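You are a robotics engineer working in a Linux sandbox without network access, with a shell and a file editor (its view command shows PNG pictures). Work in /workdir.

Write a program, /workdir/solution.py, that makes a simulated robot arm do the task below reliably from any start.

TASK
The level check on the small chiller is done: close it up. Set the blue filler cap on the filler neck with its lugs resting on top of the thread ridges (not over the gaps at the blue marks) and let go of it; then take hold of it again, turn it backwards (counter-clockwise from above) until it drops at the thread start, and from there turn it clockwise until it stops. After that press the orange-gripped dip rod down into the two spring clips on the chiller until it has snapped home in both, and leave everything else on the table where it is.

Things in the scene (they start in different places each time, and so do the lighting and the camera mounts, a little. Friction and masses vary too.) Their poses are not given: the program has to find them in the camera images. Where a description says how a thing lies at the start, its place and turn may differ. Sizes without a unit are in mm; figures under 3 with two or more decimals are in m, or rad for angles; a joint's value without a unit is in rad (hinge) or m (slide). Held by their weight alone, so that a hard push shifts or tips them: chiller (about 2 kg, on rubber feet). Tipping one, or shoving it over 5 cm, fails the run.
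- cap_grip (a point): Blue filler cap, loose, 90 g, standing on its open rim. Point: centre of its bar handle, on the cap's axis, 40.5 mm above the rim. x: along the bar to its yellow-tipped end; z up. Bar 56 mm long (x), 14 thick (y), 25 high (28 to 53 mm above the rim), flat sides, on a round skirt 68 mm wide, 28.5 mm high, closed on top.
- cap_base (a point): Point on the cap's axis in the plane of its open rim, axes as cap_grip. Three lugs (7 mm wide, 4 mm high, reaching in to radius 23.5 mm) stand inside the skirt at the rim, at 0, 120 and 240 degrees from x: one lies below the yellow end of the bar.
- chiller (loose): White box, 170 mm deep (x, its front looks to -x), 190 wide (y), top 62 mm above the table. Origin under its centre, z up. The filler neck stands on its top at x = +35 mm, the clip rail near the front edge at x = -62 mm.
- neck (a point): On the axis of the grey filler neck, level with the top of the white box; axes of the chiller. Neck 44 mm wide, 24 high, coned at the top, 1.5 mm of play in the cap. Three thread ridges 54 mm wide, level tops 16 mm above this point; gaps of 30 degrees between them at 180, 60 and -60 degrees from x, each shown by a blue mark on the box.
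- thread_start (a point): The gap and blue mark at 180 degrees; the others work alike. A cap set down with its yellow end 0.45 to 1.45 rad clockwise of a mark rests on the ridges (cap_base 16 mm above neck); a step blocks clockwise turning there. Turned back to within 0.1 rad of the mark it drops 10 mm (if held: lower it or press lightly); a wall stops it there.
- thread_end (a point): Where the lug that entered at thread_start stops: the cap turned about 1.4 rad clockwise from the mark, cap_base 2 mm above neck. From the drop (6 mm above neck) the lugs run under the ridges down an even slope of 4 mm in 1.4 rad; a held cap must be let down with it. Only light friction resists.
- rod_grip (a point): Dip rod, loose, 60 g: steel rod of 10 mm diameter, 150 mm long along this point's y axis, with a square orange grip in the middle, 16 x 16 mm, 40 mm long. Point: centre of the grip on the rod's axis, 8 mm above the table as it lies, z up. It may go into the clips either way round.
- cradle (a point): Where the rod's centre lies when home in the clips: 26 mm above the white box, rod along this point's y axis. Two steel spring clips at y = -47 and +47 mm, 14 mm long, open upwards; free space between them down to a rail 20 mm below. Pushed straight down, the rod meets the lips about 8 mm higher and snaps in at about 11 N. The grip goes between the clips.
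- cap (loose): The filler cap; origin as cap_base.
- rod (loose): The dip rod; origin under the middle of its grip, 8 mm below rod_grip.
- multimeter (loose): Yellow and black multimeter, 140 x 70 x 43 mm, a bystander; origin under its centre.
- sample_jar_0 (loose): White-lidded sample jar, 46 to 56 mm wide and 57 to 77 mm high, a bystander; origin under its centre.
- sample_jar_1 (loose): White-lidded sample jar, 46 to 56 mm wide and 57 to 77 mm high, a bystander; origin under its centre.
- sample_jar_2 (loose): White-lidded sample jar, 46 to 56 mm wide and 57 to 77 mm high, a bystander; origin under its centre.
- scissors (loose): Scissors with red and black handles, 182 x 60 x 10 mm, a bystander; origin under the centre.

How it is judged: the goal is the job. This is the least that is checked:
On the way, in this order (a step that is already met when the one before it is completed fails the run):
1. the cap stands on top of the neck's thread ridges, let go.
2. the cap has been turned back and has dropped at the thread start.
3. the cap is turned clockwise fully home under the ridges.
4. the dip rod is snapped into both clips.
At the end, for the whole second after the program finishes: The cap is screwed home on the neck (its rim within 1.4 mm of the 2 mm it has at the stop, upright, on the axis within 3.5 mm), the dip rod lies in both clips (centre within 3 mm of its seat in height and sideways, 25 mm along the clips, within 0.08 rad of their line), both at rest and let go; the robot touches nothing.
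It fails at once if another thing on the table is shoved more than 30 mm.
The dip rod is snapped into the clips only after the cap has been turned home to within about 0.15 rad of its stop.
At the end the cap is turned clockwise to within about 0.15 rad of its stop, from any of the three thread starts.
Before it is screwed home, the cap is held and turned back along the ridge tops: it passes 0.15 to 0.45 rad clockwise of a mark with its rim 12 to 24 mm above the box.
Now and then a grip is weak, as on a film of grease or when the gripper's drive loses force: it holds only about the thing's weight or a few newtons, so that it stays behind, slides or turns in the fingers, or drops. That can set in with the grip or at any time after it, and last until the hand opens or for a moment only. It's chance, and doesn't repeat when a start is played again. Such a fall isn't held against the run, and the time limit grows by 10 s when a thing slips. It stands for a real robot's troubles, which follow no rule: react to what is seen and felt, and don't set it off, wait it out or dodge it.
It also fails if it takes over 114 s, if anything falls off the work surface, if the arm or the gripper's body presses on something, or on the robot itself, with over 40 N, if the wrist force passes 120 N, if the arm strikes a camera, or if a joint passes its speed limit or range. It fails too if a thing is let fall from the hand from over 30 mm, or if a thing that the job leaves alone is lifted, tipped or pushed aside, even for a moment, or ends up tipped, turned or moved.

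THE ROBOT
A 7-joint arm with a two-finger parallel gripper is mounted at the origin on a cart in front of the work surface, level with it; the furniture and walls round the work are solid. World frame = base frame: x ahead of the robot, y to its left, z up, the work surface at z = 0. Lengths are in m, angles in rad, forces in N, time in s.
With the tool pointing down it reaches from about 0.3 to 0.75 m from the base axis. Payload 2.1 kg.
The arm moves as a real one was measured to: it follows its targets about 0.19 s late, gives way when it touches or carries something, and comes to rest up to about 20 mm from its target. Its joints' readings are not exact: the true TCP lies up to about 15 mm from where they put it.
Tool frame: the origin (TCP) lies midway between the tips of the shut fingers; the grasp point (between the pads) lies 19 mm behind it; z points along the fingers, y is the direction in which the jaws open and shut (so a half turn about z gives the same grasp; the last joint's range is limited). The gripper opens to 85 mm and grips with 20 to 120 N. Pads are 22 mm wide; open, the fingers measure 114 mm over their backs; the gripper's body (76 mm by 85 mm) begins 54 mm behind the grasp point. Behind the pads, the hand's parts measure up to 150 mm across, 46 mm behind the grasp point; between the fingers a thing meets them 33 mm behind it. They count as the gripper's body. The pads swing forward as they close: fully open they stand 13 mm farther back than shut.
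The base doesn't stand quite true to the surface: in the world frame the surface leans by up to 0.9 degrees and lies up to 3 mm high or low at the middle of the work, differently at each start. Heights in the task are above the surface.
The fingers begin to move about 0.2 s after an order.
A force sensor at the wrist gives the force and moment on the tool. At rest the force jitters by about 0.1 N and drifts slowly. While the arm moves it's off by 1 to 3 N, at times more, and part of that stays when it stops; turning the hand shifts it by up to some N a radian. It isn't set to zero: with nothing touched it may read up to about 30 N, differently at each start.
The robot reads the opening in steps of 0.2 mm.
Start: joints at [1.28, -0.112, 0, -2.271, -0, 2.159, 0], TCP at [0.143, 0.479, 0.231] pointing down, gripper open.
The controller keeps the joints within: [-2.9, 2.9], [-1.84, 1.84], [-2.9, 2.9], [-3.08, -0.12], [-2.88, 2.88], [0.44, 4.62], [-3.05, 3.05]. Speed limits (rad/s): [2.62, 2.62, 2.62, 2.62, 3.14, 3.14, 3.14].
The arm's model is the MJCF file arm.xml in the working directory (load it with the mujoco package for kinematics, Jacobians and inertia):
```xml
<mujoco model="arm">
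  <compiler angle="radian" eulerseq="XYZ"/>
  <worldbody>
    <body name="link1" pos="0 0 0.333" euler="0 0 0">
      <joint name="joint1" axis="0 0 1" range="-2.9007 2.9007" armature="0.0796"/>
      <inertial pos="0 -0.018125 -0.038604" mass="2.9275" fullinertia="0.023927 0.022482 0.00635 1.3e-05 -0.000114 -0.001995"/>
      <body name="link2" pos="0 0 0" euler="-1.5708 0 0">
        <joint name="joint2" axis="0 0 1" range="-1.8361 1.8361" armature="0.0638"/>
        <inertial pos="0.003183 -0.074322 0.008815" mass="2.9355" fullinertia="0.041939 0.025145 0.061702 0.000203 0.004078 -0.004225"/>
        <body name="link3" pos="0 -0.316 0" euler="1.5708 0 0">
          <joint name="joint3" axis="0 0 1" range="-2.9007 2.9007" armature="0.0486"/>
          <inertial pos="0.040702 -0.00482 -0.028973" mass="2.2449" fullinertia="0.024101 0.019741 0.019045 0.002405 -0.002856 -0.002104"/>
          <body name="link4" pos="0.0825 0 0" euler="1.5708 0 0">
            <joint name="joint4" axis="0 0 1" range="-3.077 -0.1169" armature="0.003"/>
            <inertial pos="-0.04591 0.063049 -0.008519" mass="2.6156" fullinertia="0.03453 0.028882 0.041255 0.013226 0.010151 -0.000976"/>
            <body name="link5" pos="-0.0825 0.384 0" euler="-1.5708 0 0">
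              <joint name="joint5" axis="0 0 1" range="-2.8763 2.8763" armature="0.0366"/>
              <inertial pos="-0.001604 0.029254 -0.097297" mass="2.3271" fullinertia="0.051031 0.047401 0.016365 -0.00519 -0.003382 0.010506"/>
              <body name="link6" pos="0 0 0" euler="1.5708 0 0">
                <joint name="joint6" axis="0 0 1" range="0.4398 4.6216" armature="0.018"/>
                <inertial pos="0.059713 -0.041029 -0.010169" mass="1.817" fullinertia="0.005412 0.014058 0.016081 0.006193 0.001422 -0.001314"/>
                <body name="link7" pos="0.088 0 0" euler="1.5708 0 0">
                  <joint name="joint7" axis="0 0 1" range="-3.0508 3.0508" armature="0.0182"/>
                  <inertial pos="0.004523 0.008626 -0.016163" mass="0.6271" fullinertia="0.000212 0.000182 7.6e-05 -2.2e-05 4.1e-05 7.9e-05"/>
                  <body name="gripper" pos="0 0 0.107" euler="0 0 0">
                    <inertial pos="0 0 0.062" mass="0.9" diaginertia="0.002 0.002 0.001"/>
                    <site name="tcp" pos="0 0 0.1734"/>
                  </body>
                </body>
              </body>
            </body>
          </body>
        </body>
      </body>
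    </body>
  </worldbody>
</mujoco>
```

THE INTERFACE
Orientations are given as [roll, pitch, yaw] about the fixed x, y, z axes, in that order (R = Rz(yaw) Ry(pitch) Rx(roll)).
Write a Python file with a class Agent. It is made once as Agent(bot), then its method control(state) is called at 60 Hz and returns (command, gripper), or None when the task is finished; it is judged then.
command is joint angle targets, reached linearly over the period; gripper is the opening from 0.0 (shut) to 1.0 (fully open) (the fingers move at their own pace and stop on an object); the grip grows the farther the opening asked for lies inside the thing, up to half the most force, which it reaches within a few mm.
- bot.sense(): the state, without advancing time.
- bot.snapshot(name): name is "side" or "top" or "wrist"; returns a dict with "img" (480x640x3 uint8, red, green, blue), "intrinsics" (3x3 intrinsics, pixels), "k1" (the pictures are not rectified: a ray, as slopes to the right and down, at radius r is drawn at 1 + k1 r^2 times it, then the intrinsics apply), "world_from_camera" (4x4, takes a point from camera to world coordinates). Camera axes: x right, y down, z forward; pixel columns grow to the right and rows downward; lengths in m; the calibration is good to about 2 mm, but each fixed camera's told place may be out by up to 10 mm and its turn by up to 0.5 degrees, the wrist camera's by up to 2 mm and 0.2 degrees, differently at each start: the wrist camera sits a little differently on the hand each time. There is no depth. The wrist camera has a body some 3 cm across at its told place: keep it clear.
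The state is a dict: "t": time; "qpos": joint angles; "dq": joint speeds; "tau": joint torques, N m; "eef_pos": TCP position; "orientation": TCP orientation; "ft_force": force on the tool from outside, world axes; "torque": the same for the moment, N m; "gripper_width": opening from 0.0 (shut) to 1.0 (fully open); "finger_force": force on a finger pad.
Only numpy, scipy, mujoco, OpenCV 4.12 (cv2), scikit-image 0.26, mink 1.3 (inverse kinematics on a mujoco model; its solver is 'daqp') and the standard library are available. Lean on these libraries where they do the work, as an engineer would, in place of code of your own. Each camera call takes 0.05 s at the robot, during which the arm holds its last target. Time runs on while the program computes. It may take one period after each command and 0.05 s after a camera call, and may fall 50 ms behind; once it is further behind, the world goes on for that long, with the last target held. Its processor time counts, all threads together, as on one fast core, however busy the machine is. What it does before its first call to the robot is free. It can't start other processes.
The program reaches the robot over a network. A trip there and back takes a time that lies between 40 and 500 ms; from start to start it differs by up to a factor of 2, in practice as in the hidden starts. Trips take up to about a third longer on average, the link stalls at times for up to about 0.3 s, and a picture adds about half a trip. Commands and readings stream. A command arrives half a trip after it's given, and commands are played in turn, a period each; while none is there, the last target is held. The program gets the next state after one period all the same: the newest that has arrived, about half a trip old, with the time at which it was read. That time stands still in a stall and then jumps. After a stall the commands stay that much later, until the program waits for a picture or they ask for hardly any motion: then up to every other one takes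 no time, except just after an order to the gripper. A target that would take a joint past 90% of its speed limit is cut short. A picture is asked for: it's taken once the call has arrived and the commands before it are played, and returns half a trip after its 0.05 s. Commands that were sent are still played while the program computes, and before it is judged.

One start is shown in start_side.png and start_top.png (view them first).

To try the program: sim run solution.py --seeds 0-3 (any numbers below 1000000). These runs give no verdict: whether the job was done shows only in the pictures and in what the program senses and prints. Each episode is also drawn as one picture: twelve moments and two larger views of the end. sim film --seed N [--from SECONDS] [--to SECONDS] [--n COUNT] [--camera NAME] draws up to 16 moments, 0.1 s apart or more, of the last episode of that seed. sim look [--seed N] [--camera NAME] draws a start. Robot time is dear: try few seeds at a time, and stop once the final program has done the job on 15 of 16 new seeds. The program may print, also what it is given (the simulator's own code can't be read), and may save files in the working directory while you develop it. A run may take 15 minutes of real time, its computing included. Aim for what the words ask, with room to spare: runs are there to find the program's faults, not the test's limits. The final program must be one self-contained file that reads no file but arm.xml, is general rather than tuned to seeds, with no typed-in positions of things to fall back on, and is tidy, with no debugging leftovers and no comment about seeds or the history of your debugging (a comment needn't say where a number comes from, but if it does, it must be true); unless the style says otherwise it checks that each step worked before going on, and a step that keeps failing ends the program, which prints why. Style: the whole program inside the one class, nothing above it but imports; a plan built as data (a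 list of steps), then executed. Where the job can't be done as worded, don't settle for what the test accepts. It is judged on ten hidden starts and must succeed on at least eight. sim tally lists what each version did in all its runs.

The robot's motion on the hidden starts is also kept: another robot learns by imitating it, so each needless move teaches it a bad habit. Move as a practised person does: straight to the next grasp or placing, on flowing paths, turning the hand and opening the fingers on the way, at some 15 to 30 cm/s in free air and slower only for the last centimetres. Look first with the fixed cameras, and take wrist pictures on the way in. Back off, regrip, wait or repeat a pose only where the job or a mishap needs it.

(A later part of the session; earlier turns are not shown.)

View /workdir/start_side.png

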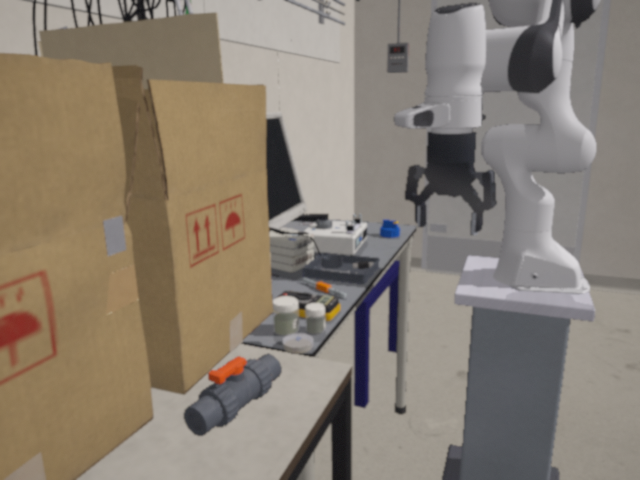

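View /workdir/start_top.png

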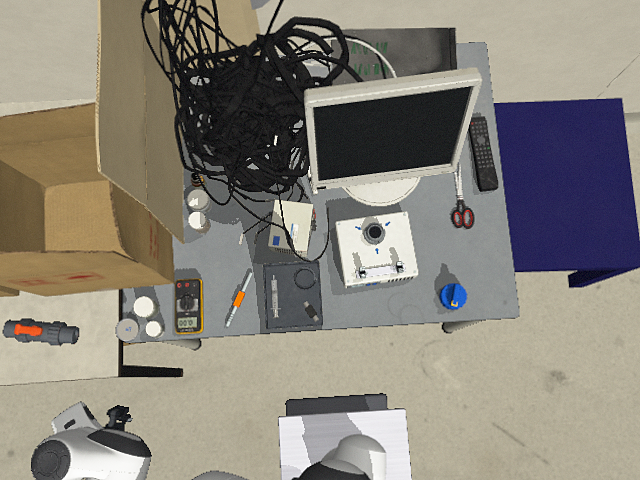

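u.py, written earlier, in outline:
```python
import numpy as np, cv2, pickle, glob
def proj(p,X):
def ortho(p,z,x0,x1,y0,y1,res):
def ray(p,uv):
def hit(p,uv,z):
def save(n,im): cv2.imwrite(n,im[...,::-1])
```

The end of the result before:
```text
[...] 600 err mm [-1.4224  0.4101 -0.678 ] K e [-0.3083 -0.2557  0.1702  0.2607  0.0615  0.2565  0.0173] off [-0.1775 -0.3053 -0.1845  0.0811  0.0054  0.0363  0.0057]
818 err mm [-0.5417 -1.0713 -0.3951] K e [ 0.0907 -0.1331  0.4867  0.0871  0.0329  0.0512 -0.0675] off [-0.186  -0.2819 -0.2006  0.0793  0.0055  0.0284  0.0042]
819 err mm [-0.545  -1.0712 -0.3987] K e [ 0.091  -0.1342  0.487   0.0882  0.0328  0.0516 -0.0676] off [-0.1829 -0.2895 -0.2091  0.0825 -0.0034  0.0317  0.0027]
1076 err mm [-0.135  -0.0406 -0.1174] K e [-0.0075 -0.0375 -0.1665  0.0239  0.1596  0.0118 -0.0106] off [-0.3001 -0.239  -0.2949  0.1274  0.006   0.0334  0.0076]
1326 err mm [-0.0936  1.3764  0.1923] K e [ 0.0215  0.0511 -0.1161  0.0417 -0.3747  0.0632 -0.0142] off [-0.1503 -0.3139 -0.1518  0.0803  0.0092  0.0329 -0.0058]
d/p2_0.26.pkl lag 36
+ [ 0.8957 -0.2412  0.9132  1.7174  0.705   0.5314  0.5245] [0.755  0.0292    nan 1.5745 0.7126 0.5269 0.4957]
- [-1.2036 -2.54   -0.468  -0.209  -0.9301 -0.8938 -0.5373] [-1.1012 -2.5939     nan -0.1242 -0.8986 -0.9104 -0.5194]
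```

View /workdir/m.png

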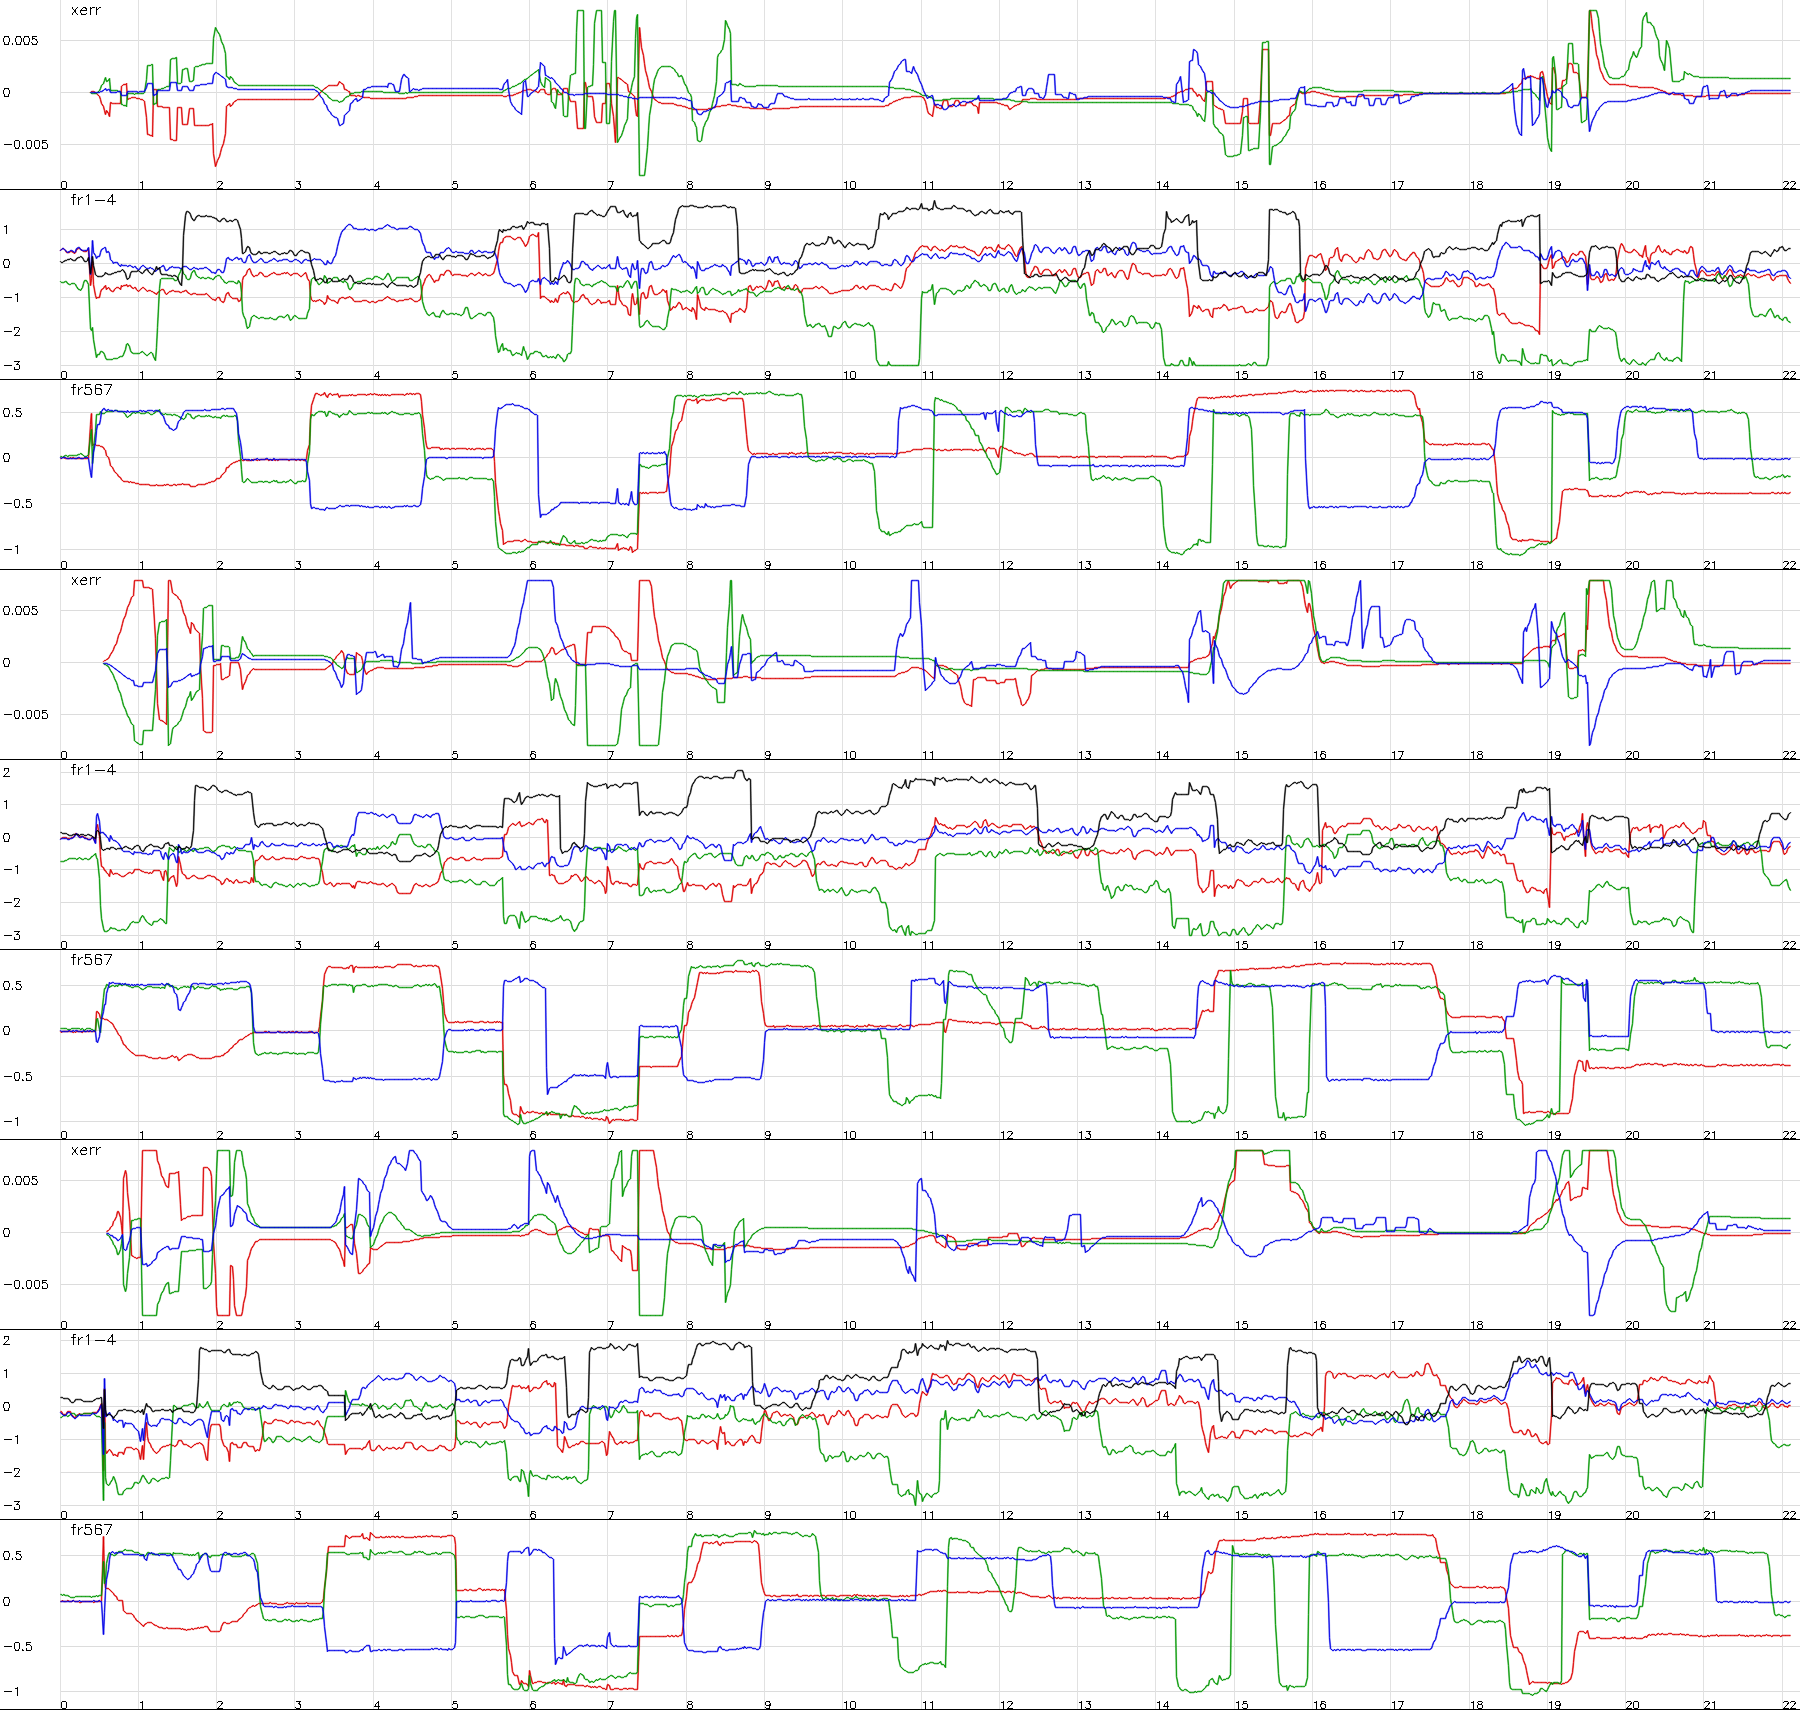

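```bash
cd /workdir; cat > a5.py <<'E'
from u import *
import mujoco,sys
from scipy.ndimage import gaussian_filter1d as gf
m=mujoco.MjModel.from_xml_path('arm.xml');d=mujoco.MjData(m)
KQ=np.array([40,30,50,25,35,25,10.]);DQ=np.array([4,6,5,5,3,2,1.]);KX=np.array([400,400,400,15,15,15.]);DX=np.array([37,37,37,2,2,2.])
def grav(q,gv):
    m.opt.gravity[:]=gv;d.qpos[:]=q;d.qvel[:]=0;mujoco.mj_forward(m,d);m.opt.gravity[:]=[0,0,-9.81];return d.qfrc_bias.copy()
rows=[]
for f in sorted(glob.glob('d/p2*'))+['d/p1.pkl']:
    log,pics=pickle.load(open(f,'rb'))
    G=lambda k:np.array([l[0][k] for l in log])
    t=G('t');q=G('qpos');dq=G('dq');tau=G('tau');qc=np.array([l[1] for l in log])
    tu,iu=np.unique(t,return_index=True)
    acc=np.array([np.interp(t,tu,gf(np.gradient(dq[iu,j],tu),1.5)) for j in range(7)]).T
    A=[];b=[];R=[]
    for i in range(len(t)):
        gt=np.c_[grav(q[i],[9.81,0,0]),grav(q[i],[0,9.81,0])];g=grav(q[i],[0,0,-9.81])
        d.qvel[:]=dq[i];mujoco.mj_forward(m,d);J=np.zeros((6,7));mujoco.mj_jacBody(m,d,J[:3],J[3:],8)
        K=np.diag(KQ)+J.T*KX@J;Ma=np.zeros(7);mujoco.mj_mulM(m,d,Ma,acc[i])
        Rm=d.xmat[8].reshape(3,3)
        W=np.c_[J[2],J[3:].T@np.cross(Rm[:,0],[0,0,1]),J[3:].T@np.cross(Rm[:,1],[0,0,1])]
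        if i>45 and np.abs(qc[i-44:i]-qc[i-1]).max()<1e-4 and np.abs(dq[i]).max()<.01: A.append(gt);b.append(K@(qc[i-1]-q[i])-tau[i]+g)
        R.append((tau[i]-d.qfrc_bias-Ma,gt,W,g,dq[i],acc[i]))
    A=np.vstack(A);b=np.concatenate(b);k=np.linalg.lstsq(A,b,rcond=None)[0];print(f,k,(A@k-b).reshape(-1,7).mean(0),(A@k-b).reshape(-1,7).std(0))
    rows+=[(r[0]+r[1]@k,)+r[2:] for r in R]
from scipy.optimize import least_squares
Y,W,g,v,a=[np.array(x) for x in zip(*rows)]
ok=(np.abs(v)>.012)&(np.abs(v)<.25)&(np.abs(a).max(1,keepdims=True)<1.0)
for useW,useL in((0,0),(1,0),(1,1)):
    def r(p): return np.r_[(p[:7]+np.sign(v)*(p[7:14]+useL*p[17:24]*np.abs(g))+useW*W@p[14:17]-Y)[ok],p*1e-2]
    s=least_squares(r,np.zeros(24),loss='soft_l1',f_scale=.05);E=np.full(Y.shape,np.nan);E[ok]=s.fun[:-24]
    print('bias',s.x[:7],'\nfr',s.x[7:14],'\nW',s.x[14:17],'load',s.x[17:],'\nmad',np.nanmedian(np.abs(E),0))
E
python a5.py
```

```text
d/p2_0.22.pkl [-0.0139 -0.0037] [-0.0136  0.1501  0.0165 -0.1989 -0.0074 -0.0489 -0.0041] [0.0115 0.0141 0.0138 0.0128 0.0031 0.0038 0.0058]
d/p2_0.23.pkl [-0.0017 -0.0099] [-0.014   0.1461  0.0166 -0.1951 -0.0073 -0.0493 -0.0046] [0.0109 0.0159 0.0154 0.0144 0.004  0.0036 0.0055]
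d/p2_0.26.pkl [0.0097 0.0031] [-0.0139  0.1451  0.0164 -0.1933 -0.0077 -0.0488 -0.0055] [0.0111 0.0162 0.0148 0.013  0.0035 0.0032 0.0055]
d/p1.pkl [0.0133 0.0012] [-0.0122  0.1381  0.0081 -0.1878 -0.0088 -0.0504  0.0036] [0.0117 0.0273 0.0144 0.0285 0.0067 0.0132 0.0082]
bias [-0.286  -1.4815  0.1099  0.6641 -0.127  -0.209  -0.0029] 
fr [0.9215 1.1642 0.7846 0.9542 0.8288 0.7237 0.5318] 
W [0. 0. 0.] load [0. 0. 0. 0. 0. 0. 0.] 
mad [0.0553 0.1312 0.0626 0.0858 0.0212 0.0226 0.0077]
bias [-0.286  -0.0784  0.1182 -0.4602 -0.0606 -0.3452 -0.0051] 
fr [0.9215 1.1785 0.7803 0.9191 0.8056 0.7307 0.5336] 
W [ 2.8484 -0.1354  0.0634] load [0. 0. 0. 0. 0. 0. 0.] 
mad [0.0553 0.0566 0.0616 0.0473 0.0069 0.0101 0.0078]
bias [-0.286   0.1506  0.1209 -0.6469 -0.0602 -0.385  -0.004 ] 
fr [0.9215 0.8611 0.7937 0.995  0.8272 0.9665 0.5319] 
W [ 3.2884 -0.1352  0.066 ] load [ 0.      0.01   -0.1811 -0.0036 -0.0368 -0.098   1.3747] 
mad [0.0553 0.0512 0.0623 0.0455 0.0066 0.0097 0.0075]
```

```bash
cd /workdir; cat > a6.py <<'E'
from u import *
from scipy.spatial.transform import Rotation as Rot
import scipy;print(scipy.__version__)
for f in sorted(glob.glob('d/p2*')):
    log,pics=pickle.load(open(f,'rb'))
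    for p in pics[1:]:
        T=np.eye(4);T[:3,:3]=Rot.from_euler('xyz',p['st']['orientation']).as_matrix();T[:3,3]=p['st']['eef_pos']
        M=np.linalg.inv(T)@p['world_from_camera'];print(M[:3,3]*1e3,Rot.from_matrix(M[:3,:3]).as_rotvec(),np.abs(p['st']['dq']).max())
log,pics=pickle.load(open('d/p1.pkl','rb'))
print('carton foot',hit(pics[1],[[470,345],[638,345]],0),hit(pics[2],[[505,385],[638,345]],0))
P=pickle.load(open(sorted(glob.glob('d/p0*'))[1],'rb'))
def tri(a,b):
    (o1,d1),(o2,d2)=ray(P['top'],a),ray(P['side'],b);s=np.linalg.lstsq(np.c_[d1,-d2],o2-o1,rcond=None)[0];return o1+s[0]*d1,o2+s[1]*d2
save('m.png',np.hstack([cv2.resize(P['top']['img'][:,:330],None,fx=2.5,fy=2.5),cv2.resize(P['side']['img'][:,100:520],None,fx=2.5,fy=2.5)]))
pickle.dump(P,open('d/P.pkl','wb'))
E
python a6.py
```

View /workdir/m.png

```text
1.16.1
[ -69.9503  -15.4398 -143.2958] [-0.2188  0.2209 -1.5596] 0.002739430216350382
[ -70.2196  -15.4841 -143.284 ] [-0.2188  0.2209 -1.5592] 0.004710222114886944
[ -70.2212  -15.482  -143.2834] [-0.2188  0.2209 -1.5592] 0.0034087237542917643
[ -70.2216  -15.4837 -143.2822] [-0.2188  0.2209 -1.5592] 0.0038350621992984295
[ -70.2197  -15.4871 -143.2841] [-0.2188  0.2209 -1.5592] 0.0023538723083430246
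[ -70.1759  -15.481  -143.2861] [-0.2188  0.2209 -1.5592] 0.002833448067022839
[ -70.2202  -15.4856 -143.2801] [-0.2188  0.2209 -1.5592] 0.003127266837818136
[ -70.2229  -15.4858 -143.2807] [-0.2188  0.2209 -1.5592] 0.0026488973517256086
[ -70.1336  -15.4477 -143.2797] [-0.2188  0.2208 -1.559 ] 0.003033736542042578
[ -70.2208  -15.4871 -143.2815] [-0.2188  0.2209 -1.5592] 0.0016168619924336353
[ -70.1944  -15.4825 -143.286 ] [-0.2188  0.2209 -1.5592] 0.0038362170856930614
[ -70.2186  -15.4841 -143.282 ] [-0.2188  0.2209 -1.5592] 0.0017516384659878165
[ -70.2183  -15.4855 -143.2825] [-0.2188  0.2209 -1.5592] 0.002592801744113838
[ -70.2201  -15.4858 -143.2821] [-0.2188  0.2209 -1.5592] 0.003569218249643523
[ -70.2193  -15.4847 -143.2832] [-0.2188  0.2209 -1.5592] 0.0018943017979676368
carton foot [[0.5318 0.423  0.    ]
 [0.5267 0.5842 0.    ]] [[0.5498 0.3903 0.    ]
 [0.5275 0.4777 0.    ]]
```

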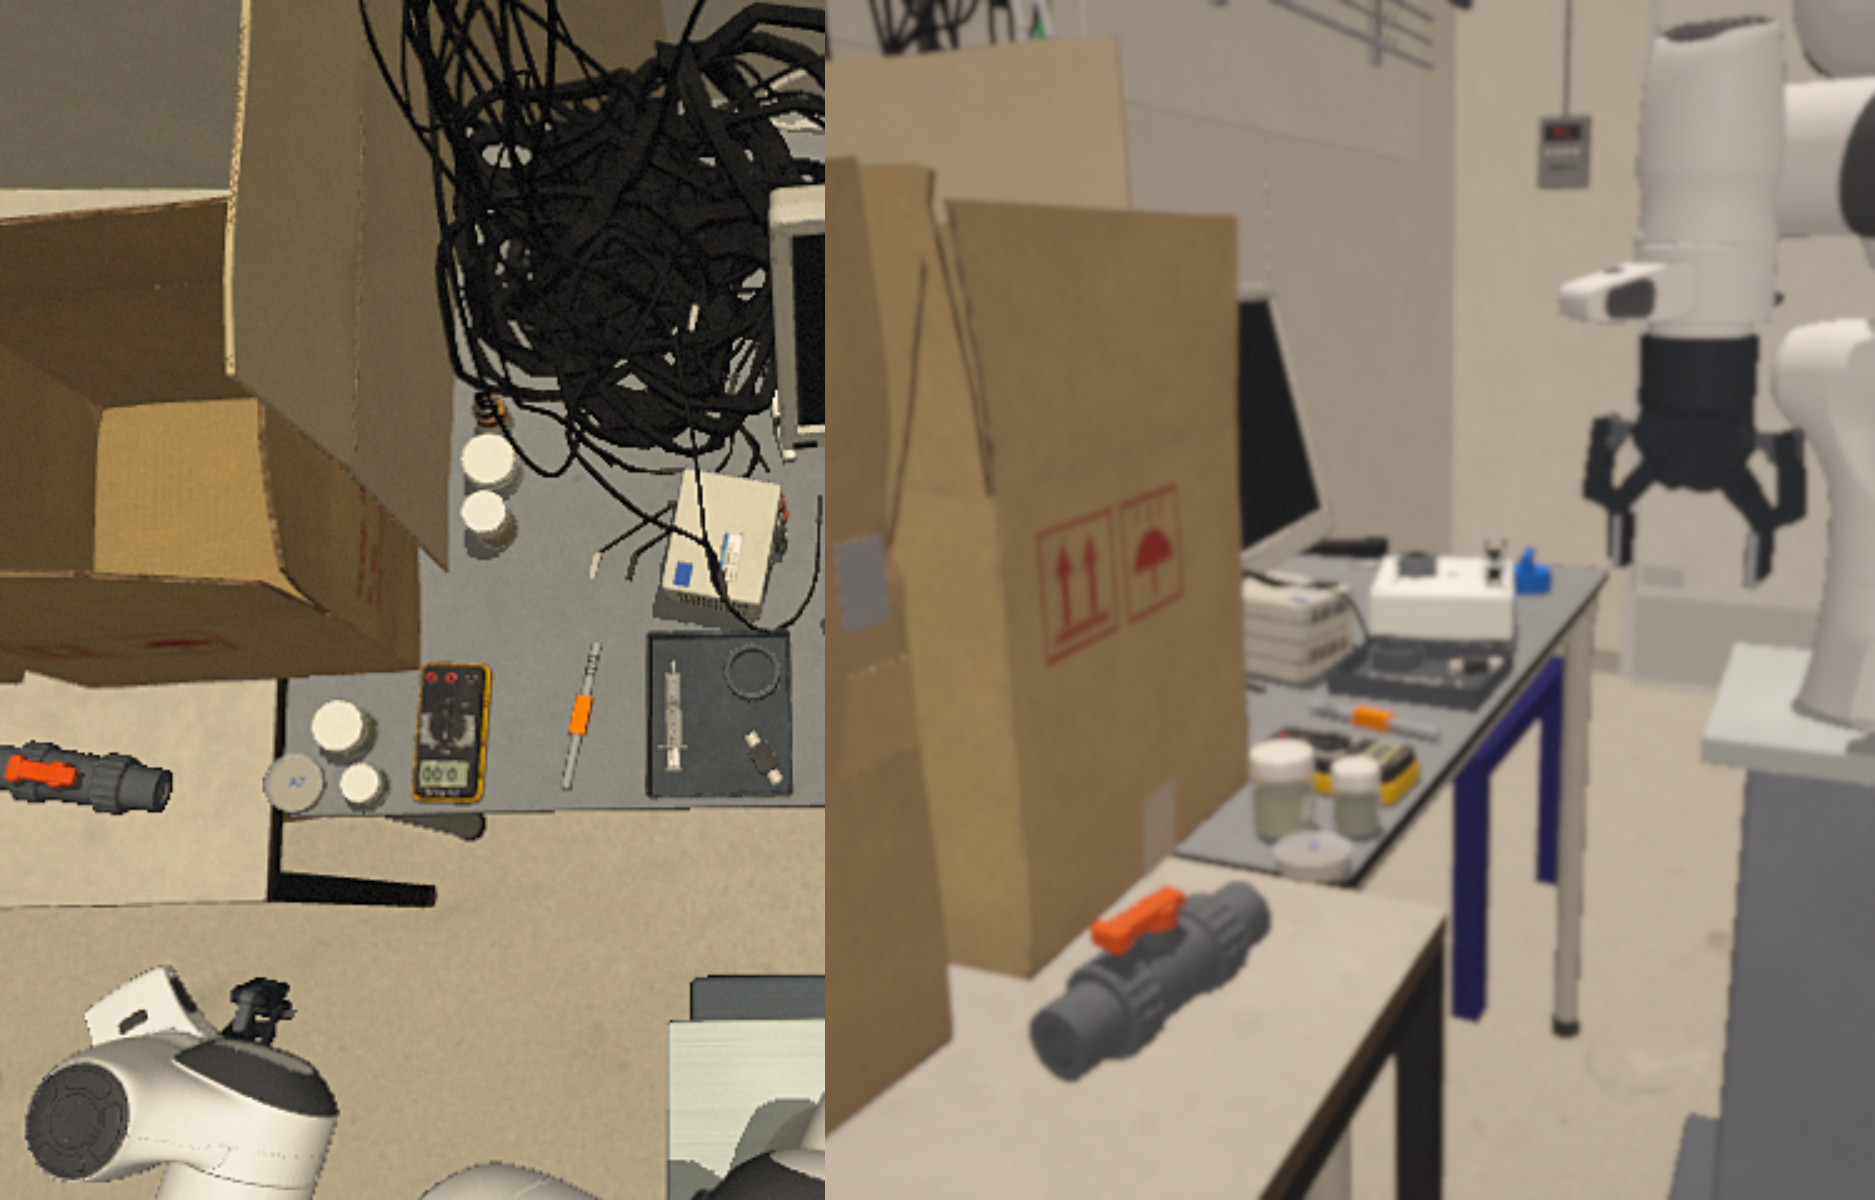

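```bash
cd /workdir; cat > a7.py <<'E'
from u import *
P=pickle.load(open('d/P.pkl','rb'))
def tri(a,b):
    a=np.array(a)/2.5-.3;b=(np.array(b)-[825,0])/2.5+[100,0]-.3
    (o1,d1),(o2,d2)=ray(P['top'],a),ray(P['side'],b);s=np.linalg.lstsq(np.c_[d1,-d2],o2-o1,rcond=None)[0];return o1+s[0]*d1,o2+s[1]*d2
print('carton top',tri((330,612),(1237,217)),tri((280,572),(1237,217)))
print('foot',tri((418,668),(1247,780)))
print('sheet top',tri((232,375),(1117,38)))
print('pilot',tri((125,985),(1562,300)),tri((168,968),(1562,300)))
for z in (0,.1,.2,.3,.4):
    X=hit(P['top'],np.array([447,570])/2.5,z);print(z,X,(proj(P['side'],X)-[100,0])*2.5+[825,0])
print('monitor bottom',tri((484*2.5-50,165*2.5),(1333,522)), tri((490*2.5,62*2.5),(1272,288)))
log,pics=pickle.load(open('d/p1.pkl','rb'))
f=sorted(glob.glob('d/p2*'));im=[]
for x in f: im+=[p['img'] for p in pickle.load(open(x,'rb'))[1][1:4]]
save('m.png',np.vstack([np.hstack(im[i:i+3]) for i in (0,3,6)]))
E
python a7.py
```

View /workdir/m.png

```text
carton top (array([0.4739, 0.3824, 0.4605]), array([0.5065, 0.3996, 0.4714])) (array([0.5022, 0.416 , 0.4722]), array([0.4989, 0.4142, 0.4709]))
foot (array([0.4963, 0.4244, 0.0094]), array([0.4956, 0.4241, 0.0092]))
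sheet top (array([0.607 , 0.4074, 0.6075]), array([0.6048, 0.4057, 0.6061]))
pilot (array([0.2086, 0.5327, 0.4162]), array([0.2165, 0.5344, 0.4166])) (array([0.2197, 0.503 , 0.4155]), array([0.2233, 0.5038, 0.4157]))
0 [0.5985 0.3984 0.    ] [1157.5135  760.3921]
0.1 [0.5779 0.3763 0.1   ] [1185.9376  650.9452]
0.2 [0.5572 0.3543 0.2   ] [1215.1667  538.6935]
0.3 [0.5365 0.3323 0.3   ] [1245.1931  423.6884]
0.4 [0.5159 0.3102 0.4   ] [1276.0045  306.    ]
monitor bottom (array([ 0.7333, -0.3306,  0.0683]), array([ 0.7355, -0.3298,  0.0688])) (array([ 0.8444, -0.3137,  0.4071]), array([ 0.8255, -0.3227,  0.4006]))
```

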